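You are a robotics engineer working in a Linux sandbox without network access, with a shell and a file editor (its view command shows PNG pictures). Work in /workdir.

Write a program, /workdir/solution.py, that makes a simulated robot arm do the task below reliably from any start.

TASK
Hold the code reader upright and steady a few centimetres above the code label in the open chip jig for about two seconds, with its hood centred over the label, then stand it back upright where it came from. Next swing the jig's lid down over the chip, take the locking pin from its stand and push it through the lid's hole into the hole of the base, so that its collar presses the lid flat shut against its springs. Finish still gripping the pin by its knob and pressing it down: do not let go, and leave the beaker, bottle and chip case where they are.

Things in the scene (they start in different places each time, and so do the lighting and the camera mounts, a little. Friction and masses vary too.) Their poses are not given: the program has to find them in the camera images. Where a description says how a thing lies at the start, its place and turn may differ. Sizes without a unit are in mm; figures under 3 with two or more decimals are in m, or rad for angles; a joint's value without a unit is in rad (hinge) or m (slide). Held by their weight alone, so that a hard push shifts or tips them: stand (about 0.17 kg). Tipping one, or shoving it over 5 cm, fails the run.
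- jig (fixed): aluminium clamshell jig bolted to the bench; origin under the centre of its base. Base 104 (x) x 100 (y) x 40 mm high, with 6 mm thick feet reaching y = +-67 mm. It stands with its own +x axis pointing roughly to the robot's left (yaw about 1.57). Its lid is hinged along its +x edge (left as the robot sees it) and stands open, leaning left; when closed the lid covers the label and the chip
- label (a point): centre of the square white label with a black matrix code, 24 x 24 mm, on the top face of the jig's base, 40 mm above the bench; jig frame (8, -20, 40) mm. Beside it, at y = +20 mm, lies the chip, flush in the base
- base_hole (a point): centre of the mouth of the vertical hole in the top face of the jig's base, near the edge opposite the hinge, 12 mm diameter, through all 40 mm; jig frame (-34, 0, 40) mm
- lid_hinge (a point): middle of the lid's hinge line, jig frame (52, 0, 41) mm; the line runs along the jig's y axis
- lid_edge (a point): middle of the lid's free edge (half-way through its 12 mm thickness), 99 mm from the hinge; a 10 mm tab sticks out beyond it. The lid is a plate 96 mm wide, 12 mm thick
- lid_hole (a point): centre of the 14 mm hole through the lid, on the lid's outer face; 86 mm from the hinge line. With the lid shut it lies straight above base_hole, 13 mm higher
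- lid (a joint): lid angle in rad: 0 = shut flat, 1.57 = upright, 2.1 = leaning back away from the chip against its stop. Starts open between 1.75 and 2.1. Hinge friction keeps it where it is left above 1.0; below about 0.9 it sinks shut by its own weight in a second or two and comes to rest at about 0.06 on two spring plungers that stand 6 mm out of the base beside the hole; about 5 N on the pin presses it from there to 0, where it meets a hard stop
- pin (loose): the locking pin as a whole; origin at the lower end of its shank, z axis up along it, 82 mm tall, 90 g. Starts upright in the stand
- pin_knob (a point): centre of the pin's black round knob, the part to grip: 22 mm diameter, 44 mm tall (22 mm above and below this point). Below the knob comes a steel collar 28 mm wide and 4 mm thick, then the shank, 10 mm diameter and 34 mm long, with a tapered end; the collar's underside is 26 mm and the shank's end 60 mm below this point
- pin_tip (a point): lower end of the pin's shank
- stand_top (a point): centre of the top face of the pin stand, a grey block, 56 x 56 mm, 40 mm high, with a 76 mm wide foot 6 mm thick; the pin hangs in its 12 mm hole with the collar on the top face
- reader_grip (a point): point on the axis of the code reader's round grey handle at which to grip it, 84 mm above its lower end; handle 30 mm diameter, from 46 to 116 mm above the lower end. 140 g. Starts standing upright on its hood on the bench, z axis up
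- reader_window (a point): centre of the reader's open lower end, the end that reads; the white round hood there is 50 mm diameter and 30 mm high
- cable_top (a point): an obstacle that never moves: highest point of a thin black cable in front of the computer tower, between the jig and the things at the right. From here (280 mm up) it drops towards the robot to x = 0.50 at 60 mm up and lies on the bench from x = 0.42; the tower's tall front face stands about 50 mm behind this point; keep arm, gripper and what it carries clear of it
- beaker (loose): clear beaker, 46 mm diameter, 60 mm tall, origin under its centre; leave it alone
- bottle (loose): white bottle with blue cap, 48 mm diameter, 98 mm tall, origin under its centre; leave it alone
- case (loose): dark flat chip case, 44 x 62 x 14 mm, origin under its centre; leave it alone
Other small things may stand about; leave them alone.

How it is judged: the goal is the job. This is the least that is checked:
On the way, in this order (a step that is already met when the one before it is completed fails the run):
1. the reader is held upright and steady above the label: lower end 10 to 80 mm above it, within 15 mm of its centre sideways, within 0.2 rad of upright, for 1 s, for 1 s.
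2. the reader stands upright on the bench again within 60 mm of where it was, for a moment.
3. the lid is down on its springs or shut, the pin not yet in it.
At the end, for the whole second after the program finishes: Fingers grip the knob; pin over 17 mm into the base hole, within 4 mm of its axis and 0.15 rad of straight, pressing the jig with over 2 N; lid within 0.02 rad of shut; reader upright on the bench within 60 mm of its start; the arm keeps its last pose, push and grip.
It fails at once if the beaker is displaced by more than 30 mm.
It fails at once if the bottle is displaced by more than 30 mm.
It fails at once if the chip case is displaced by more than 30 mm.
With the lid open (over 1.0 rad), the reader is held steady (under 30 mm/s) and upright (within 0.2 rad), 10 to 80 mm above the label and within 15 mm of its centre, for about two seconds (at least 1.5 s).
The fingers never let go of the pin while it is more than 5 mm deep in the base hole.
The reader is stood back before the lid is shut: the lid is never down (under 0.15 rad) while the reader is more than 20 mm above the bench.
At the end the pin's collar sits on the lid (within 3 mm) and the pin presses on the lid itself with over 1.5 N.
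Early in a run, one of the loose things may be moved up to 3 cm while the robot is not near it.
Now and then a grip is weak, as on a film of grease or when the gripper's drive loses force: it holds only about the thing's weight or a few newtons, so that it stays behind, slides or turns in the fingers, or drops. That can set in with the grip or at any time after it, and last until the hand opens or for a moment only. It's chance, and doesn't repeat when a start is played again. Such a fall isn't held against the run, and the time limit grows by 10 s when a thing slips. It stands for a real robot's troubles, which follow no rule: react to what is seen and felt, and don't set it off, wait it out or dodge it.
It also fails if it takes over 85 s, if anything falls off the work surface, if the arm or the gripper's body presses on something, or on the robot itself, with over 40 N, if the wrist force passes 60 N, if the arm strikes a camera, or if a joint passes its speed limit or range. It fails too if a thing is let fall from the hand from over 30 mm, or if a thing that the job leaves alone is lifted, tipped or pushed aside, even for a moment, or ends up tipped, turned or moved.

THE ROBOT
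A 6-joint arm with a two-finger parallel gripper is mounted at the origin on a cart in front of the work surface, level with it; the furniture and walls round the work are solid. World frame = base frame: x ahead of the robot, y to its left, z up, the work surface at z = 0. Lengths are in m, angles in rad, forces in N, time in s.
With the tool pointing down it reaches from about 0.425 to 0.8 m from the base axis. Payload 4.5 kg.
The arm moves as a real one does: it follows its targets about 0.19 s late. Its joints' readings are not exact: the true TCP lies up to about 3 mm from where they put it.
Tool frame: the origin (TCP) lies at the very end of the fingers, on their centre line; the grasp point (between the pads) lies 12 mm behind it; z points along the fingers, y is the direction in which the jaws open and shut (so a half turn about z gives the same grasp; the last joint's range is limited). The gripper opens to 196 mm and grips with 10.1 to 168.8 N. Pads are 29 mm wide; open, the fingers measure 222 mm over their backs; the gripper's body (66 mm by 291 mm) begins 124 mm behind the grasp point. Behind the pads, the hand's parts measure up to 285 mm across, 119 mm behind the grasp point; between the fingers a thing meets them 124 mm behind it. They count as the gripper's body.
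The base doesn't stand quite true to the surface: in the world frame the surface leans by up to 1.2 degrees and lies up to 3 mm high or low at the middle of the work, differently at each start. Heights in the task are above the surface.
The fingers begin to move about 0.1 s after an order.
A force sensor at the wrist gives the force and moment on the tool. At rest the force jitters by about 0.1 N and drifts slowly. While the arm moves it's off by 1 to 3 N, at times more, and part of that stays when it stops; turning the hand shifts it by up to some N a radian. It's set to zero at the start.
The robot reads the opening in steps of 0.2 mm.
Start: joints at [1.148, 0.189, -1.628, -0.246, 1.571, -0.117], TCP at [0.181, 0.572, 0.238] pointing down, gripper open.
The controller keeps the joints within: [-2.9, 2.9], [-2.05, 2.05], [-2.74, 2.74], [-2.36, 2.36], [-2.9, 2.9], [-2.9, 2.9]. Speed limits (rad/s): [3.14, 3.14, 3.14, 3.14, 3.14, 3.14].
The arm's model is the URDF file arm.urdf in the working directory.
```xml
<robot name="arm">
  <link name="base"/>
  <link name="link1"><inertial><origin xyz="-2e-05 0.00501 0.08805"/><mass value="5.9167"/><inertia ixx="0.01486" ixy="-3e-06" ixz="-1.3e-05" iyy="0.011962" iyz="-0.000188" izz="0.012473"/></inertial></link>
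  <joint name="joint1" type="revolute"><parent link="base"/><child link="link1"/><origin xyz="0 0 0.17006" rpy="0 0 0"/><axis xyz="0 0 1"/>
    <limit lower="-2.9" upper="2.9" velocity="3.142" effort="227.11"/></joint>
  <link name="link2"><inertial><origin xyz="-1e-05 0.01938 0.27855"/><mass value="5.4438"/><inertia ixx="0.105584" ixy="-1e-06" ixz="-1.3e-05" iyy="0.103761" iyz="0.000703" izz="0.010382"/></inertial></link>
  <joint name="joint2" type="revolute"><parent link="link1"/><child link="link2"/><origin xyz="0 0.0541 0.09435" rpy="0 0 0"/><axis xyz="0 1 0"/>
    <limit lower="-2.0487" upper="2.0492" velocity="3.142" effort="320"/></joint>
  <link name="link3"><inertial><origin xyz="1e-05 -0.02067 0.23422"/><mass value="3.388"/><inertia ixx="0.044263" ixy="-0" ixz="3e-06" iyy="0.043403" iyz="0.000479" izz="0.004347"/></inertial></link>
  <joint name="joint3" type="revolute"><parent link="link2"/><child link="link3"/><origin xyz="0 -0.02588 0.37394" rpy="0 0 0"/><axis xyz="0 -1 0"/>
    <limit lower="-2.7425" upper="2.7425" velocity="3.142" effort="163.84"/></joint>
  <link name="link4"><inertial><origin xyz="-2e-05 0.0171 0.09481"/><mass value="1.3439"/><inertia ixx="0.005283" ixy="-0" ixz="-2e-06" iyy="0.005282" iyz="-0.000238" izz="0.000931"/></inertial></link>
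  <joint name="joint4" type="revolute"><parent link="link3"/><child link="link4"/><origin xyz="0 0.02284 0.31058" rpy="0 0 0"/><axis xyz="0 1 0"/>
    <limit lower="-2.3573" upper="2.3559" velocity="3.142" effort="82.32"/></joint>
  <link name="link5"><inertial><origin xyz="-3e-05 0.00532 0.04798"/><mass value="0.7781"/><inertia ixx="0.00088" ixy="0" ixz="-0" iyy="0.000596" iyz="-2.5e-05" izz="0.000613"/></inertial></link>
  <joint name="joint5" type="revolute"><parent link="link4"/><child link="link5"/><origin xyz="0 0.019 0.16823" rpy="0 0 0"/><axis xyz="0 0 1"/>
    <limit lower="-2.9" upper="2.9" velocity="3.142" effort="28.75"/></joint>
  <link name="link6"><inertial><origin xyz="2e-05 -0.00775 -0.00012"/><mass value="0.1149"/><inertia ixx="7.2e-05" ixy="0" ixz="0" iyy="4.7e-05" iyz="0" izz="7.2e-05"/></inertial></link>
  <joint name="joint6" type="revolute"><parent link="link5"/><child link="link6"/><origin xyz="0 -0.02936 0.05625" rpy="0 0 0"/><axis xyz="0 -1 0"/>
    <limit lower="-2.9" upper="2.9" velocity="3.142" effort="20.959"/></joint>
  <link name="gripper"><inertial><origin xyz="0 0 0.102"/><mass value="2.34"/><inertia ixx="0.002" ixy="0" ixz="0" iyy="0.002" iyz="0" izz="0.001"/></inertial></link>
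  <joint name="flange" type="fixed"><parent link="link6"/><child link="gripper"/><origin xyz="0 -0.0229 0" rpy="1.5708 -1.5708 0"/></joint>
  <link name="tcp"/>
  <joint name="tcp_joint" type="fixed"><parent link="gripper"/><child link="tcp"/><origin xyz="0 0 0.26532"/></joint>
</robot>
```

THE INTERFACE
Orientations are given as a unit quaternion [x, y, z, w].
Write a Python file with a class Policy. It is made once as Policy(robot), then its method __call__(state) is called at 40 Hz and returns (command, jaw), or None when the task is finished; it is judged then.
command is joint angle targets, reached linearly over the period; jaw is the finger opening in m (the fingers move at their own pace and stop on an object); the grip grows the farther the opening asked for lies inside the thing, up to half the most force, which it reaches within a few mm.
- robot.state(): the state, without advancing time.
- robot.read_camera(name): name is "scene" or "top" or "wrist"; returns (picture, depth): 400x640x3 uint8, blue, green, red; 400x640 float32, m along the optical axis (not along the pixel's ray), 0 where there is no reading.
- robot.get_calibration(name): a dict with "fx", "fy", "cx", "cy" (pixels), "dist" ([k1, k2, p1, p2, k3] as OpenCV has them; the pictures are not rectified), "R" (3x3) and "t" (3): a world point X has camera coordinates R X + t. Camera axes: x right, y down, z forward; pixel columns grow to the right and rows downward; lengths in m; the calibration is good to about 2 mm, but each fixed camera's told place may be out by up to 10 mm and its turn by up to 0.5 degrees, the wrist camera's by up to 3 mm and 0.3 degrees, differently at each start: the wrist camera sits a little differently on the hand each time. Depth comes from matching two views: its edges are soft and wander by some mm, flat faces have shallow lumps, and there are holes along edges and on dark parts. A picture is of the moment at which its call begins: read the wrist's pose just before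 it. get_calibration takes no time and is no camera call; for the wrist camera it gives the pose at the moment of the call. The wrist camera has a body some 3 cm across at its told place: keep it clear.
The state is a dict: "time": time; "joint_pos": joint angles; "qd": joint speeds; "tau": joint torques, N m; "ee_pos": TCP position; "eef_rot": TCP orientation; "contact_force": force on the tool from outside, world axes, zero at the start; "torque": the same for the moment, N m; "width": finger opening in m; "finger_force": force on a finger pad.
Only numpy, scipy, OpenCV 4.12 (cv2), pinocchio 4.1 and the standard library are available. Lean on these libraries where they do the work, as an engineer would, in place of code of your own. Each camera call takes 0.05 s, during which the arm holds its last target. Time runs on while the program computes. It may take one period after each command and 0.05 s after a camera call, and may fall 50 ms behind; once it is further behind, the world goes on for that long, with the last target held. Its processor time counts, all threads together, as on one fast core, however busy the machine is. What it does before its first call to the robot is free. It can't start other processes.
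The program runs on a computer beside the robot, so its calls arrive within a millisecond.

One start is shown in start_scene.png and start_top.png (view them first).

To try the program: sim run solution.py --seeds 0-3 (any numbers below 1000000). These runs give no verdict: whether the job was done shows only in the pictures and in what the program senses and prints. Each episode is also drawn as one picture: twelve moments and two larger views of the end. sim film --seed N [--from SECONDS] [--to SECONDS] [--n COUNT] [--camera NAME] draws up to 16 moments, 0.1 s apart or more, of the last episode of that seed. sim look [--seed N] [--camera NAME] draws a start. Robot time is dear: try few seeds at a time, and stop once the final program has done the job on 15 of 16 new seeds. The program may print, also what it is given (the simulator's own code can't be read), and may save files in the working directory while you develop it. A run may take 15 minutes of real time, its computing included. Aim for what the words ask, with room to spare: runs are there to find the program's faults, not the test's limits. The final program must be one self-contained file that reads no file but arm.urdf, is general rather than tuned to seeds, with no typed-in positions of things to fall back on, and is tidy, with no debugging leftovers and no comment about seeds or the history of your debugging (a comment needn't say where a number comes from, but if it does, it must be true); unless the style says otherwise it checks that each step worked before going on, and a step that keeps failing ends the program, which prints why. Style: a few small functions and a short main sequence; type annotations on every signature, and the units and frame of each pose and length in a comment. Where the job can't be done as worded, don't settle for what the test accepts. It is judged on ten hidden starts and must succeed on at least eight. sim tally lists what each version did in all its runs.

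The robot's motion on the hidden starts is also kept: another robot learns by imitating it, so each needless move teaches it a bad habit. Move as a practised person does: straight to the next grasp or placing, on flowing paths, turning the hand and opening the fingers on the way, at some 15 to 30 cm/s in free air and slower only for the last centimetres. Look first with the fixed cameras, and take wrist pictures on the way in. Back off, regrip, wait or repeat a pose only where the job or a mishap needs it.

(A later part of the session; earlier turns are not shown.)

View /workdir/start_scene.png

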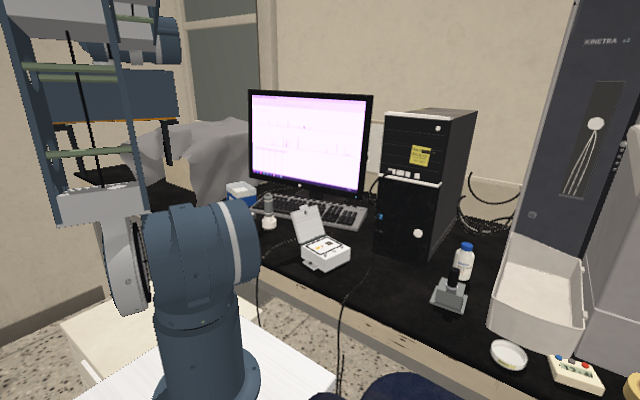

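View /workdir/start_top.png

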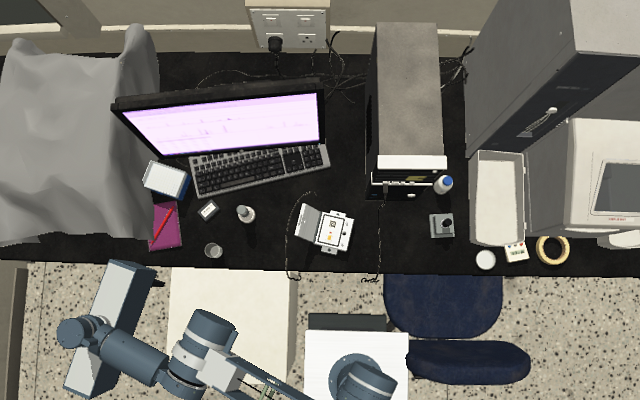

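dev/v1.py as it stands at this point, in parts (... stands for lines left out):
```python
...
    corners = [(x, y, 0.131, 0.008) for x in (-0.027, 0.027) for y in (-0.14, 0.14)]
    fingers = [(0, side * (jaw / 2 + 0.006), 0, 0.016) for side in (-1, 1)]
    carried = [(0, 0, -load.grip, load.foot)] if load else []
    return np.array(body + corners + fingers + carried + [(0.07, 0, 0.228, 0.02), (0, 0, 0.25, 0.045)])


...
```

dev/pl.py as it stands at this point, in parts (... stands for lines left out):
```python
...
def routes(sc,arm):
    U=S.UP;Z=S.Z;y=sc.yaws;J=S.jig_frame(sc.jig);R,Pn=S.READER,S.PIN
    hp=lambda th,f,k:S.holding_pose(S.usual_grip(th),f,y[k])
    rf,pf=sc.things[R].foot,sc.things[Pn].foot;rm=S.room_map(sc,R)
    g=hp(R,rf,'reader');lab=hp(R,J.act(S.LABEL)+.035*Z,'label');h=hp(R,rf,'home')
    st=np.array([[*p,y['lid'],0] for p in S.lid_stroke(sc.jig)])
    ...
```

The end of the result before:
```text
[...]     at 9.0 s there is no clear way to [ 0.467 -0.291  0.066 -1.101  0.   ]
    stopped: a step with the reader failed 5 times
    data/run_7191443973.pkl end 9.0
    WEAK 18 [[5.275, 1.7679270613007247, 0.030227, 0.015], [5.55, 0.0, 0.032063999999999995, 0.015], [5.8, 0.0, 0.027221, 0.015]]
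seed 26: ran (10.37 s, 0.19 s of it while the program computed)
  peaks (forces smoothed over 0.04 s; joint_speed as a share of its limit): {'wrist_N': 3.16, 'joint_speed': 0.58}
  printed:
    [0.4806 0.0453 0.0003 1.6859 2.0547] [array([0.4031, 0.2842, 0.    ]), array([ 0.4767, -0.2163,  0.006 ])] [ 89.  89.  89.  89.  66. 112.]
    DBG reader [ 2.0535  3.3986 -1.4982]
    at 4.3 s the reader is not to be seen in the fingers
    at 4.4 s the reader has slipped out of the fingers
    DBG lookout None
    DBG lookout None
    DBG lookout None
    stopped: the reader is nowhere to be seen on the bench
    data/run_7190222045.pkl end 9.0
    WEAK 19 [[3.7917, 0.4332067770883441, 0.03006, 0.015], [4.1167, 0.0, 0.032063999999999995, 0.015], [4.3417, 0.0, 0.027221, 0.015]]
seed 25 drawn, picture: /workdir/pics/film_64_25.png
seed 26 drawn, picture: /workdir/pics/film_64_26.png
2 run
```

```bash
cd /workdir; cp solution.py dev/v3.py; python3 - <<'E'
import re
s=open('solution.py').read()
def rep(a,b):
    global s
    assert s.count(a)==1,a
    s=s.replace(a,b)
def cut(a,b,new=''):
    global s
    i=s.index(a);j=s.index(b,i);s=s[:i]+new+s[j:]
cut("def find_fallen(","def find_held(")
cut("def side_grip(","def curve(")
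cut("    @property\n    def slanted","    def moved(")
rep("from scipy.linalg import null_space\n","")
cut("    local = local[abs(thing_distance(thing, guess, local)) < 0.008]","    if len(local) < 60",
'''    gripped_part = (local - guess.foot) @ guess.axis > thing.profile[2, 1] + 0.002  # the rest is blurred by edges
    local = local[gripped_part & (abs(thing_distance(thing, guess, local)) < 0.008)]
''')
cut("def obstacle_heights(","    free = [(heights",'''def room_map(scene: Scene, wanted: Thing) -> Array:
    """For each height layer and map cell, the level distance (m) to anything that tall, the wanted thing apart."""
    tops = np.array([foot + thing.height * Z for thing, foot in scene.feet.items() if thing is not wanted])
    heights = np.maximum.reduce([ndimage.grey_opening(ndimage.grey_closing(height_map(scene.clutter), 2), 2),
                                 ndimage.maximum_filter(height_map(scene.cable), (1, 3)),
                                 ndimage.maximum_filter(height_map(tops), 11),
                                 height_map(jig_points(scene.jig))])
''')
rep("""    return np.minimum(CELL * (np.array([cv2.distanceTransform(layer, cv2.DIST_L2, 5) for layer in free]) - 0.5), 0.09)
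""","""    distances = np.array([cv2.distanceTransform(layer, cv2.DIST_L2, 5) for layer in free])  # cells
    return np.minimum(CELL * (distances - 0.5), 0.09)
""")
rep("""    back = [(0, y, 0.21, 0.033) for y in (-0.112, 0.112)]  # counts when the hand leans
""","");rep("body + back + corners","body + corners")
rep("(0, 0, 0.3, 0.055)]","(0, 0, 0.27, 0.05)]")
cut("def crowding(","def choose_yaws",'''def crowding(room: Array, shape: Array, poses: Array) -> Array:
    """Cost of near-upright hand poses: rises as the hand comes within 0.04 m of something or the arm nears a limit."""
    x, y, z, yaw, _ = np.moveaxis(poses[..., None], -2, 0)
    ahead, aside, lower_end, radius = shape.T
    index = [(z + lower_end - 0.023) / LAYER,
             (x + ahead * np.cos(yaw) - aside * np.sin(yaw) - MAP_ORIGIN[0]) / CELL - 0.5,
             (y + ahead * np.sin(yaw) + aside * np.cos(yaw) - MAP_ORIGIN[1]) / CELL - 0.5]
    gaps = ndimage.map_coordinates(room, index, order=1, mode="nearest") - radius
    cramp, body = (np.maximum(0.04 - gaps, 0) / 0.015) ** 3, lower_end > 0
    twisted = np.maximum(abs(yaw - np.arctan2(y, x)) - 2.72, 0)  # rad, of the last joint
    folded = np.maximum(0.39 - np.hypot(x, y), 0)  # m, too near the base
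    strain = 100 * twisted + (folded / 0.035) ** 3
    return cramp[..., body].max(axis=-1) + cramp[..., ~body].max(axis=-1, initial=0) + strain[..., 0]


''')
cut("def clearest(","def curve(",'''def clearest(room: Array, shape: Array, pose: Array) -> Array:
    """The hand pose, turned a little if it has become cramped since its yaw was planned."""
    turns = np.linspace(-0.6, 0.6, 25)
    poses = pose + np.outer(turns, [0, 0, 0, 1, 0])
    return poses[np.argmin(crowding(room, shape, poses) + 6 * abs(turns))]


''')
cut("def route(","def pace(",'''def route(room: Array, shape: Array, start: Array, end: Array, rising: bool = True) -> Array:
    """Hand poses along a short, smooth and clear arch between two hand poses, which comes down on the end."""
    ease = min(0.028, np.linalg.norm((end - start) * POSE_SCALE) / 8) * UP
    middle = start + np.outer([0.08, 0.28, 0.5, 0.72, 0.92], end - start) + 2 * ease
    controls = np.array([start, start + rising * ease, *middle, end + ease, end])
    spline = BSpline(np.r_[0, 0, 0, np.linspace(0, 1, 7), 1, 1, 1], np.eye(9), 3)

    def paths(shifts: Array, count: int) -> Array:
        """A path for each row of shifts (in 0.02 m of path) of the middle control points' x, y, z and yaw."""
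        moves = np.pad(0.02 * shifts.reshape(-1, 5, 4) / POSE_SCALE[:4], ((0, 0), (2, 2), (0, 1)))
        return spline(np.linspace(0, 1, count)) @ (controls + moves)

    def cost(shifts: Array) -> Array:
        poses = paths(shifts, 43)
        steps = np.diff(poses, axis=1) * POSE_SCALE
        load_near_edge = np.maximum(WORK_LOW[0] + 0.04 - poses[:, 1:, 0], 0) * (shape[-1, 3] > 0)
        weight = 1 + 3 * crowding(room, shape, poses[:, 1:]) + 20 * load_near_edge
        bending = (np.diff(steps, axis=1) ** 2).sum(axis=(1, 2))
        return (np.linalg.norm(steps, axis=2) * weight).sum(axis=1) + 250 * bending

    def cost_and_slope(shifts: Array) -> tuple[float, Array]:
        costs = cost(shifts + 0.01 * np.eye(21, 20, -1))
        return costs[0], (costs[1:] - costs[0]) / 0.01

    trials = np.array([np.outer([0.6, 1, 1, 1, 0.6], [-pull, 0, lift, turn]).ravel()
                       for pull, lift, turn in product((0, 2.5, 5, 7.5), (0, 2, 4, 6), (-4, 0, 4))])
    best = minimize(cost_and_slope, trials[cost(trials).argmin()], jac=True, method="L-BFGS-B",
                    options={"maxfun": 40, "ftol": 1e-4})
    path = paths(best.x, 150)[0]
    if crowding(room, shape[shape[:, 2] > 0], path).max() > 12:  # the hand's body would pass within about 6 mm
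        raise Failure(f"there is no clear way to {end.round(3)}")
    return path


''')
rep("scene.things[READER].foot, scene.things[PIN].foot","scene.feet[READER], scene.feet[PIN]")
rep("    things: dict[Thing, Stance]  # where each was last seen out of the hand\n    regripped: set[Thing] = field(default_factory=set)\n",
    "    feet: dict[Thing, Array]  # m, each thing's lower end when it last stood somewhere\n    regripped: set[Thing] = field(default_factory=set)  # things that have had a fresh grip\n")
rep("things = {READER: Stance(np.append(reader[:2], 0)), PIN: Stance(np.append(knob[:2], PIN_IN_STAND))}","feet = {READER: np.append(reader[:2], 0), PIN: np.append(knob[:2], PIN_IN_STAND)}")
rep("jig, things)","jig, feet)")
rep("""    taken = (abs(jig_distance(jig, points, view.eye)) < 0.02) | (cdist(points[:, :2], [reader[:2], knob[:2]]).min(axis=1) < 0.045)
""","""    taken = abs(jig_distance(jig, points, view.eye)) < 0.02
    taken |= cdist(points[:, :2], [reader[:2], knob[:2]]).min(axis=1) < 0.045
""")
cut("def find_upright(","def neighbours(",'''def find_upright(view: View, thing: Thing, guess: Array) -> Array | None:
    """The lower end (m) of the thing, if it stands within about 0.06 m of this guess."""
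    points = near(away_from_hand(view), guess, 0.085)
    top = guess[2] + thing.height
    feet = []
    for blob in blobs(points[abs(points[:, 2] - top) < 0.02]):
        centre = top_of(blob)
        upper = near(points[points[:, 2] > top - 0.035], centre, thing.radius + 0.012)
        stance, share = fit_thing(upper, thing, Stance(centre - thing.height * Z, Z), turning=False)
        if share > 0.7 and abs(stance.foot[2] - guess[2]) < 0.009:
            feet.append(stance.foot)
    return min(feet, key=lambda foot: np.linalg.norm(foot - guess), default=None)


''')
cut("def fit_thing(","def find_upright(",'''def fit_thing(points: Array, thing: Thing, guess: Stance, turning: bool) -> tuple[Stance, float]:
    """Fit a thing to points (m, any frame) by shifting it and, if turning, by turning it about that frame's y axis.

    Returns its stance, and the share of the points that lie on it.
    """
    points = points[::max(1, len(points) // 300)].astype(float)

    def stance(change: Array) -> Stance:
        axis = pitch(change[3] / 0.04) @ guess.axis if turning else guess.axis  # the turn is in m at a 0.04 m lever
        return Stance(guess.foot + change[:3] + thing.grip * (guess.axis - axis), axis)

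    fit = least_squares(lambda change: thing_distance(thing, stance(change), points), np.zeros(3 + turning),
                        loss="soft_l1", f_scale=0.0007, x_scale=0.005, max_nfev=15, ftol=1e-3)
    return stance(fit.x), float(np.mean(abs(fit.fun) < 0.002))


''')
rep("fit_thing(local, thing, guess, np.eye(3), np.eye(3)[1:2])","fit_thing(local, thing, guess, turning=True)")
rep("(pin.exp3(np.array([0, angle, 0])) for angle in (0, -0.2, 0.2))\n               for slide","map(pitch, (0, -0.2, 0.2)) for slide")
s=s.replace("pin.exp3(np.array([0, jig[4], 0]))","pitch(jig[4])").replace("pin.exp3(np.array([0, SPRUNG, 0]))","pitch(SPRUNG)")
cut("    axis: Array = field","\n\n    def moved","    axis: Array")
cut('\n\n    def moved(self','\n\n\n@dataclass\nclass View')
cut("def apply(","def away_from_hand",'''def apply(frame: pin.SE3, points: Array) -> Array:
    """Rows of points (m) given in a frame, in that frame's parent."""
    return points @ frame.rotation.T.astype(points.dtype) + frame.translation.astype(points.dtype)


def pitch(angle: float) -> Array:
    """The rotation about y by an angle (rad)."""
    return pin.exp3(np.array([0.0, angle, 0.0]))


def within(points: Array, low: Array, high: Array) -> Array:
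    """The points between two xy corners (m)."""
    return points[np.all((points[:, :2] > low) & (points[:, :2] < high), axis=1)]


def near(points: Array, centre: Array, reach: float) -> Array:
    """The points within reach (m) of a centre, seen from above."""
    return points[np.hypot(points[:, 0] - centre[0], points[:, 1] - centre[1]) < reach]


def height_map(points: Array) -> Array:
    """The greatest height (m) of the points in each map cell; -1 where there are none."""
    heights = np.full(MAP_SHAPE, -1, np.float32)
    np.maximum.at(heights, cells(points), points[:, 2].astype(np.float32))
    return heights


def cells(points: Array) -> tuple[Array, Array]:
    """Map row and column of each point (m)."""
    index = np.floor((points[:, :2] - MAP_ORIGIN) / CELL).astype(int)
    return tuple(np.clip(index, 0, np.subtract(MAP_SHAPE, 1)).T)


def bench_plane(points: Array) -> Array:
    """The bench top among points (m, world frame): its slopes along x and y, and its height (m) at the middle."""
    low = within(points[::5], WORK_LOW + 0.03, WORK_HIGH)
    low = low[abs(low[:, 2]) < 0.04]
    terms = np.c_[low[:, :2] - WORK_MIDDLE[:2], np.ones(len(low))]
    plane = np.array([0, 0, np.percentile(low[:, 2], 35)])
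    for tolerance in (0.01, 0.006, 0.003, 0.003):
        on = abs(terms @ plane - low[:, 2]) < tolerance
        plane = np.linalg.lstsq(terms[on], low[on, 2])[0]
    return plane


def plane_frame(plane: Array) -> pin.SE3:
    """The frame, in the world frame, that has a plane from bench_plane as z = 0."""
    turn = pin.exp3(np.array([plane[1], -plane[0], 0]))
    return pin.SE3(turn, WORK_MIDDLE + plane[2] * Z - turn @ WORK_MIDDLE)


def map_offset(fixed: Array, wrist: Array) -> Array:
    """The level shift (m) that lays a fixed camera's points on those of the better calibrated wrist camera."""
    seen = height_map(within(wrist[wrist[:, 2] < 0.2], WORK_LOW - 0.08, WORK_HIGH + 0.12))
    known = height_map(fixed)
    known = np.clip(np.where(known > -1, known, ndimage.maximum_filter(known, 3)), -0.02, 0.1)
    i, j = np.nonzero(seen > -1)
    heights, shifts = np.clip(seen[i, j], -0.02, 0.1), np.array(list(product(range(-5, 6), repeat=2)))
    misfit = np.array([np.minimum(abs(known[i - a, j - b] - heights), 0.015).mean() for a, b in shifts])
    return np.append(CELL * np.average(shifts, axis=0, weights=np.exp(-20 * misfit / misfit.min())), 0)


def box_distance(points: Array, centre: tuple[float, ...], half: tuple[float, ...]) -> Array:
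    """Signed distance (m) of points from a box with this centre and half size (m, the points' frame)."""
    over = abs(points - centre) - half
    return np.linalg.norm(np.maximum(over, 0), axis=1) + np.minimum(over.max(axis=1), 0)


def jig_frame(jig: Array) -> pin.SE3:
    """The jig's frame at a jig pose."""
    return pin.SE3(pin.exp3(jig[3] * Z), jig[:3].copy())


def jig_distance(jig: Array, points: Array, eye: Array) -> Array:
    """Signed distance (m) of points from the jig. The lid is made thick away from the eye (m), so that the face
    seen cannot be mistaken for the hidden one."""
    local, swing = apply(jig_frame(jig).inverse(), points), pitch(jig[4])
    from_inside = ((jig_frame(jig).actInv(eye) - HINGE) @ swing)[2] < 0.006
    base = box_distance(local, (0, 0, 0.01), (0.052, 0.050, 0.03))
    lid = box_distance((local - HINGE) @ swing, (-0.0495, 0, 0.02 if from_inside else -0.008), (0.0495, 0.048, 0.02))
    return np.where(abs(base) < abs(lid), base, lid)


def fit_jig(points: Array, eye: Array, guess: Array) -> Array | None:
    """The pose of the open jig that fits points (m) seen from eye (m), near a guessed pose."""
    points = near(points[(points[:, 2] > 0.025) & (points[:, 2] < 0.16)], guess, 0.17).astype(float)
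    points = points[abs(jig_distance(guess, points, eye)) < 0.02]
    if len(points) < 600:
        return None
    points, scale = points[::len(points) // 600], np.array([1, 1, 1, 15, 15.0])
    fit = least_squares(lambda jig: np.append(jig_distance(jig, points, eye), 0.3 * (jig - guess) / scale), guess,
                        loss="soft_l1", f_scale=0.002, x_scale=scale, max_nfev=15, ftol=1e-3)
    return fit.x if np.median(abs(fit.fun)) < 0.003 else None


def lid_angle(points: Array, jig: Array) -> float | None:
    """The lid's angle (rad) from points (m) on its outer face."""
    x, y, z = (apply(jig_frame(jig).inverse(), near(points, jig, 0.17)) - HINGE).T
    reach = np.hypot(x, z)
    on = (abs(y) < 0.04) & (reach > 0.03) & (reach < 0.1) & (z > 0.009)
    return float(np.median(np.arctan2(z[on], -x[on]) - np.arcsin(0.012 / reach[on]))) if on.sum() > 100 else None


''')
rep("def pick_blob(found: list[Array], name: str, length: tuple, height: tuple, median: tuple)","def pick_blob(found: list[Array], name: str, length: Range, height: Range, median: Range)")
rep("Steps = Gen","Range = tuple[float, float]\nSteps = Gen")
rep("PRESS = 13.0","PRESS = 16.0");rep("FIRM_GRIP = 45.0","MOST_SLIDE = 0.01  # m that a thing may slide in the fingers without needing a fresh grip\nFIRM_GRIP = 45.0")
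rep("    grip: float  # height of the TCP when gripping\n","    grip: float  # height of the TCP when gripping\n    on_jig: Array  # m, jig frame: its lower end if it slips out of the fingers over its place on the jig\n")
rep("/ 1000, 0.072)","/ 1000, 0.072, LABEL)");rep("/ 1000, 0.044)","/ 1000, 0.044,\n            LID_HOLE - 0.034 * Z)")
rep('''        return self.profile[1, 0]  # m, where it is gripped
''','''        return self.profile[1, 0]  # m, where it is gripped

    @property
    def opening(self) -> float:
        return 2 * self.radius + 0.04  # m between the fingers as they come down on it
''')
cut("def opening(","# ---------------------------------------------------------------- the arm")
s=re.sub(r"opening\((READER|PIN|thing)\)",r"\1.opening",s)
cut("# ---------------------------------------------------------------- the job","class Policy",'''# ---------------------------------------------------------------- handling

def check_hold(arm: Arm) -> Steps:
    """Take a wrist picture and note how the load sits in the fingers now. Returns the picture."""
    view = arm.look()
    held = find_held(view, arm.load, arm.held)
    if held is None:
        yield from arm.wait(0.3)  # if it has gone, the fingers shut meanwhile
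        raise Failure(f"the {arm.load.name} is not to be seen in the fingers")
    arm.held, arm.weakened = held, False
    return view


def take(arm: Arm, scene: Scene, thing: Thing) -> Steps:
    """Go to the upright thing, correcting the aim on the way down, and grip it."""
    foot, shape = scene.feet[thing], hand_shape(thing.opening)
    away = np.linalg.norm(foot[:2] - arm.pose[:2])  # m
    goal = holding_pose(usual_grip(thing), foot, scene.yaws[thing.name] if away > 0.05 else arm.pose[3])
    start = arm.raised(foot[2] + thing.height + 0.025)
    arm.jaw = thing.opening
    if away > 0.015:
        arm.plan(route(room_map(scene, thing), shape, start, goal + 0.07 * UP, rising=start[2] > arm.pose[2]), goal)
        yield from arm.run(left=0.07)
    else:
        arm.plan(start)
        yield from arm.run()
        yield from arm.settle(0.005)
    view = arm.look()
    foot = find_upright(view, thing, foot)
    if foot is None:
        raise Failure(f"the {thing.name} does not stand where it should")
    scene.feet[thing] = foot
    room = room_map(replace(scene, clutter=np.vstack([scene.clutter, neighbours(view, foot)])), thing)
    goal = clearest(room, shape, holding_pose(usual_grip(thing), foot, goal[3]))
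    if away > 0.015 and np.linalg.norm((goal - arm.queue[-1]) * POSE_SCALE) < 0.013:
        arm.aim(goal)
    else:  # get over it before going on down
        above = goal + max(arm.pose[2] - goal[2], 0.07) * UP
        arm.plan(curve([arm.pose, above, above, above, goal], 30), speed=0.15)
    yield from arm.run()
    yield from close_on(arm, thing, foot)


def close_on(arm: Arm, thing: Thing, foot: Array) -> Steps:
    """Close the fingers on the thing that stands between them with its lower end at foot (m)."""
    yield from arm.settle(0.005)
    arm.jaw = 2 * thing.radius - 0.015
    yield from arm.wait(0.6, lambda: arm.state["finger_force"] > FIRM_GRIP)
    if abs(arm.state["width"] - 2 * thing.radius) > 0.004:
        raise Failure(f"the fingers have not closed on the {thing.name}")
    tool = arm.tool()
    arm.load, arm.weakened = thing, False
    arm.held = Stance(tool.actInv(foot) * (1, 0, 1), tool.rotation.T @ Z)  # the pads centre it in y


def let_go(arm: Arm, scene: Scene) -> Steps:
    """Open the fingers, and note where the load is left."""
    thing = arm.load
    scene.feet[thing] = arm.tool().act(arm.held.foot)
    arm.load, arm.jaw = None, thing.opening
    yield from arm.wait(0.5, lambda: arm.state["width"] > 2 * thing.radius + 0.01)


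def renew_grip(arm: Arm, scene: Scene, rest: float) -> Steps:
    """If the load has slid far, or for the first time is weakly held, lower it straight down until its lower end is
    at the height rest (m) and grip it afresh. Returns whether that was needed."""
    thing, slid = arm.load, arm.slide()
    if slid < MOST_SLIDE and (arm.state["finger_force"] > FIRM_GRIP or thing in scene.regripped):
        return False
    scene.regripped.add(thing)
    arm.plan(arm.pose - (tool_frame(arm.pose).act(arm.held.foot)[2] - rest - 0.001) * UP, speed=0.12)
    yield from arm.run()
    yield from arm.settle(0.002)
    yield from let_go(arm, scene)
    scene.feet[thing][2] = rest
    arm.plan(arm.pose - (arm.pose[2] - rest - thing.grip) * UP, speed=0.12)
    yield from arm.run()
    yield from close_on(arm, thing, scene.feet[thing])
    return True


def lift_off(arm: Arm, scene: Scene) -> Steps:
    """Go the first, upright centimetres of a queued move, and stop to see to the grip if it gives."""
    yield from arm.run(gone=0.045)
    felt = arm.weakened
    yield from check_hold(arm)
    if felt or arm.slide() > 0.005:
        yield from arm.settle(0.008)
        yield from check_hold(arm)
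        if (yield from renew_grip(arm, scene, scene.feet[arm.load][2])):
            raise Failure(f"the {arm.load.name} needed a fresh grip")
        arm.plan(arm.queue)


def carry(arm: Arm, scene: Scene, foot: Array, yaw: float, lead_in: Array, left: float) -> Steps:
    """Carry the load upright towards foot (m), last straight from foot + lead_in (m), until only left (m) remains."""
    thing = arm.load
    goal = holding_pose(arm.held, foot, yaw)
    last, start = goal + np.append(lead_in, (0, 0)), arm.raised(scene.feet[thing][2] + thing.grip + 0.05)
    if np.linalg.norm(goal[:2] - arm.pose[:2]) < 0.02 and abs(yaw - arm.pose[3]) < 0.1:  # already over the place
        arm.plan(arm.raised(last[2]), last, goal, speed=0.15)
    else:
        arm.plan(route(room_map(scene, thing), hand_shape(2 * thing.radius, arm.held.foot[2]), start, last), goal)
        if start[2] > arm.pose[2] + 0.04:
            yield from lift_off(arm, scene)
            arm.aim(holding_pose(arm.held, foot, yaw))
    while arm.remaining() >= left:
        yield from arm.run(left, gone=0.05)
        if arm.weakened:
            yield from check_hold(arm)
            arm.aim(holding_pose(arm.held, foot, yaw))


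def press(arm: Arm, seat: float) -> Steps:
    """Lower the pin, giving way sideways, until it presses steadily; its tip should then be at the height seat (m)."""
    zero, steady = arm.force(), 0.0  # N, s
    for _ in range(round(10 / DT)):
        force, tool = arm.force() - zero, arm.tool()
        steady = steady + DT if abs(force[2] - PRESS) < 4 else 0.0
        if steady > 0.3:
            return
        to_go, touching = tool.act(arm.held.foot)[2] - seat, force[2] > 8
        speed = min(np.clip(0.003 + 3 * to_go, 0.007, 0.02), (PRESS - force[2]) * (0.0005 if touching else 0.002))
        give = 0.0004 * force[:2] * (np.linalg.norm(force[:2]) > 2)  # m/s
        pose = arm.pose + DT * np.array([*give, -speed, 0, 0])
        if touching and force[2] > PRESS - 4:  # drop the lead that the order has built up over the arm
            pose[2] = max(pose[2], tool.translation[2] - 0.0018)
        yield from arm.step(pose)
    raise Failure("the pin does not come to rest")


def handle(arm: Arm, scene: Scene, thing: Thing, action: Callable[[], Steps] | None = None) -> Steps:
    """Get the thing in hand, if it is not, and do the action with it; after a mishap, try again."""
    for _ in range(TRIES):
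        try:
            if arm.load is None:
                yield from take(arm, scene, thing)
            if action:
                yield from action()
            return
        except Failure as failure:
            print(f"at {arm.state['time']:.1f} s {failure}")
        on_jig = jig_frame(scene.jig).act(thing.on_jig)
        if arm.load is None and np.linalg.norm(on_jig[:2] - arm.pose[:2]) < 0.04:
            scene.feet[thing] = on_jig
    raise Failure(f"a step with the {thing.name} failed {TRIES} times")


# ---------------------------------------------------------------- the job

def look_round(arm: Arm) -> Scene:
    """Set the bench frame, find everything with the top camera and plan the hand's yaws."""
    top, wrist = arm.look("top"), arm.look()  # still in the world frame
    top_plane, wrist_plane = bench_plane(top.points), bench_plane(wrist.points)
    level = plane_frame(top_plane).inverse()
    shift = map_offset(apply(level, top.points), apply(plane_frame(wrist_plane).inverse(), wrist.points))
    arm.bench = plane_frame(np.append((top_plane + wrist_plane)[:2], wrist_plane[2]) / 2)
    arm.pose = arm.hand_pose()
    scene = survey(top, pin.SE3(np.eye(3), shift) * level)
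    scene.yaws = plan_yaws(scene, arm.pose[3])
    return scene


def read_label(arm: Arm, scene: Scene) -> Steps:
    """Bring the reader over the label and hold it still there."""
    yaw = scene.yaws["label"]
    yield from carry(arm, scene, jig_frame(scene.jig).act(LABEL) + READ_GAP * Z, yaw, 0.02 * Z, left=0.04)
    for left in (0.04, 0.01):
        yield from arm.run(left)
        view = yield from check_hold(arm)
        jig = fit_jig(away_from_hand(view, READER, arm.held), view.eye, scene.jig)
        if jig is not None:
            break
    else:
        raise Failure("the jig is not to be seen from the wrist")
    scene.jig, label = jig, jig_frame(jig).act(LABEL)
    arm.aim(holding_pose(arm.held, label + READ_GAP * Z, yaw))
    yield from arm.run()
    yield from arm.settle(0.002)
    until, steady = arm.state["time"] + READ_TIME, True
    while steady and arm.state["time"] < until:
        yield from arm.wait(0.2)
        view = yield from check_hold(arm)
        steady = np.linalg.norm(view.tool.act(arm.held.foot) - label - READ_GAP * Z) < MOST_SLIDE
    yield from renew_grip(arm, scene, label[2])
    if not steady:
        raise Failure("the reader has shifted in the fingers")


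def stand_back(arm: Arm, scene: Scene, home: Array) -> Steps:
    """Stand the reader with its lower end at home (m), let go and see that it stands."""
    yaw, foot = scene.yaws["home"], home + 0.0005 * Z
    yield from carry(arm, scene, foot, yaw, 0.03 * Z, left=0.06)
    yield from check_hold(arm)
    arm.aim(holding_pose(arm.held, foot, yaw))
    yield from arm.run()
    yield from arm.settle(0.0012)
    yield from let_go(arm, scene)
    view = arm.look()
    standing = find_held(view, READER, arm.held)
    if standing is None or (view.tool.rotation @ standing.axis)[2] < 0.98:
        raise Failure("the reader is not left standing")


def shut_lid(arm: Arm, scene: Scene) -> Steps:
    """Sweep the lid over with the closed fingers."""
    stroke = np.array([[*place, scene.yaws["lid"], 0] for place in lid_stroke(scene.jig)])
    for _ in range(TRIES):
        arm.plan(route(room_map(scene, READER), hand_shape(0.03), arm.pose + 0.06 * UP, stroke[0]), stroke)
        yield from arm.run(gone=0.11)
        arm.jaw = 0.0
        yield from arm.run()
        yield from arm.settle(0.008)
        angle = lid_angle(away_from_hand(arm.look()), scene.jig)
        if angle is not None and angle < 0.85:
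            scene.jig[4] = SPRUNG
            return
    raise Failure(f"the lid has not swung over in {TRIES} tries")


def lock_lid(arm: Arm, scene: Scene) -> Steps:
    """Bring the pin over the hole in the lid and press it home."""
    yaw = scene.yaws["hole"]
    lead_in = np.array([-0.012 * np.cos(yaw), -0.012 * np.sin(yaw), 0.06])  # m; lets the camera see past the collar
    yield from carry(arm, scene, jig_frame(scene.jig).act(LID_HOLE) + 0.005 * Z, yaw, lead_in, left=0.045)
    for left in (0.045, 0.025):
        yield from arm.run(left)
        view = yield from check_hold(arm)
        hole = find_hole(view, scene.jig)
        if hole is not None:
            break
    else:
        raise Failure("the hole in the lowered lid is not to be seen")
    arm.aim(holding_pose(arm.held, hole + 0.005 * Z, yaw))
    yield from arm.run()
    yield from arm.settle(0.002)
    seat = hole[2] + PIN_SEAT[2] - LID_HOLE[2]
    yield from press(arm, seat)
    view = yield from check_hold(arm)
    if view.tool.act(arm.held.foot)[2] > seat + 0.002:
        raise Failure("the pin has not gone home")


def job(arm: Arm) -> Steps:
    """The whole task."""
    scene = look_round(arm)
    yield from handle(arm, scene, READER)
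    home = scene.feet[READER].copy()
    yield from handle(arm, scene, READER, lambda: read_label(arm, scene))
    yield from handle(arm, scene, READER, lambda: stand_back(arm, scene, home))
    yield from shut_lid(arm, scene)
    yield from handle(arm, scene, PIN, lambda: lock_lid(arm, scene))


''')
cut("class GiveUp","@dataclass(frozen")
rep("except (Failure, GiveUp) as","except Failure as")
rep("""    def force(self) -> Array:
""",'''    def raised(self, height: float) -> Array:
        """The ordered hand pose, moved straight up if the TCP is below this height (m)."""
        return self.pose + max(height - self.pose[2], 0) * UP

    def slide(self) -> float:
        """How far (m) the load has slid out of the fingers from its usual grip."""
        return self.held.foot[2] - self.load.grip

    def force(self) -> Array:
        """The force (N) on the tool."""
''')
rep("    def tool(self) -> pin.SE3:\n",'    def tool(self) -> pin.SE3:\n        """The tool\'s measured frame."""\n')
rep("    def hand_pose(self) -> Array:\n",'    def hand_pose(self) -> Array:\n        """The measured hand pose."""\n')
rep('= "wrist") -> View:\n','= "wrist") -> View:\n        """Take a depth picture."""\n')
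rep("lambda: False) -> Steps:\n",'lambda: False) -> Steps:\n        """Hold the ordered pose for this long, or until the condition is met."""\n')
rep("then check the load and the wrist force.","then feel whether the load is still there.")
rep("class Policy:\n",'class Policy:\n    """Runs the job one control period at a time."""\n\n')
rep("state: dict) -> tuple[Array, float] | None:\n",'state: dict[str, Any]) -> tuple[Array, float] | None:\n        """Joint targets (rad) and finger opening (m), or None when the job is done or cannot go on."""\n')
rep("        if touching and force[2] > PRESS - 4:","        if touching:")
open('solution.py','w').write(s)
t=open('dev/pl.py').read().replace("sc.things[R].foot,sc.things[Pn].foot","sc.feet[R],sc.feet[Pn]");open('dev/pl.py','w').write(t)
t=open('dev/tail.py').read()
t+='''
def _spy(name, fmt):
    f = globals()[name]
    def g(*a, **k):
        o = f(*a, **k); print('  ', name, fmt(o, a)); return o
    globals()[name] = g
_spy('plan_yaws', lambda o, a: (np.degrees(list(o.values())).round(), a[0].jig[:2], [v[:2] for v in a[0].feet.values()]))
_spy('find_upright', lambda o, a: None if o is None else ((o - a[2]) * 1000).round(1))
_spy('find_hole', lambda o, a: None if o is None else ((o - jig_frame(a[1]).act(LID_HOLE)) * 1000).round(1))
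_spy('lid_angle', lambda o, a: o and round(o, 2))
_pr = press
def press(arm, seat):
    z = arm.force(); yield from _pr(arm, seat)
    v = arm.look(); h = find_held(v, PIN, arm.held)
    print('   pressed', (arm.force() - z).round(1), 'tip-seat %.1f' % (1000 * (v.tool.act(h.foot)[2] - seat)), 'lid', lid_angle.__closure__[0].cell_contents(away_from_hand(v), _sc[0].jig))
_lr = look_round; _sc = []
def look_round(arm): _sc.append(_lr(arm)); return _sc[0]
'''
open('dev/tail.py','w').write(t)
E
awk 'length>120' solution.py; wc -l solution.py; OMP_NUM_THREADS=1 python3 dev/pl.py | tail -1; bash dev/go.sh 100-103
```

```text
456 solution.py
seed 100: stopped at 0.00 s: the program stopped with an error, or used up its computing time (0.0 s)
  peaks (forces smoothed over 0.04 s; joint_speed as a share of its limit): {'wrist_N': 0.0, 'joint_speed': 0.0}
  printed:
    Traceback (most recent call last):
      File "/workdir/dev/logged.py", line 75
        class Arm:
    IndentationError: unexpected unindent
seed 101: stopped at 0.00 s: the program stopped with an error, or used up its computing time (0.0 s)
  peaks (forces smoothed over 0.04 s; joint_speed as a share of its limit): {'wrist_N': 0.0, 'joint_speed': 0.0}
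  printed:
    Traceback (most recent call last):
      File "/workdir/dev/logged.py", line 75
        class Arm:
    IndentationError: unexpected unindent
seed 102: stopped at 0.00 s: the program stopped with an error, or used up its computing time (0.0 s)
  peaks (forces smoothed over 0.04 s; joint_speed as a share of its limit): {'wrist_N': 0.0, 'joint_speed': 0.0}
  printed:
    Traceback (most recent call last):
      File "/workdir/dev/logged.py", line 75
        class Arm:
    IndentationError: unexpected unindent
seed 103: stopped at 0.00 s: the program stopped with an error, or used up its computing time (0.0 s)
  peaks (forces smoothed over 0.04 s; joint_speed as a share of its limit): {'wrist_N': 0.0, 'joint_speed': 0.0}
  printed:
    Traceback (most recent call last):
      File "/workdir/dev/logged.py", line 75
        class Arm:
    IndentationError: unexpected unindent
4 run
Traceback (most recent call last):
  File "/workdir/dev/pl.py", line 2, in <module>
    from off import *
  File "/workdir/dev/off.py", line 2, in <module>
    import pickle,glob,time,numpy as np,solution as S
  File "/workdir/solution.py", line 75
    class Arm:
IndentationError: unexpected unindent
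```

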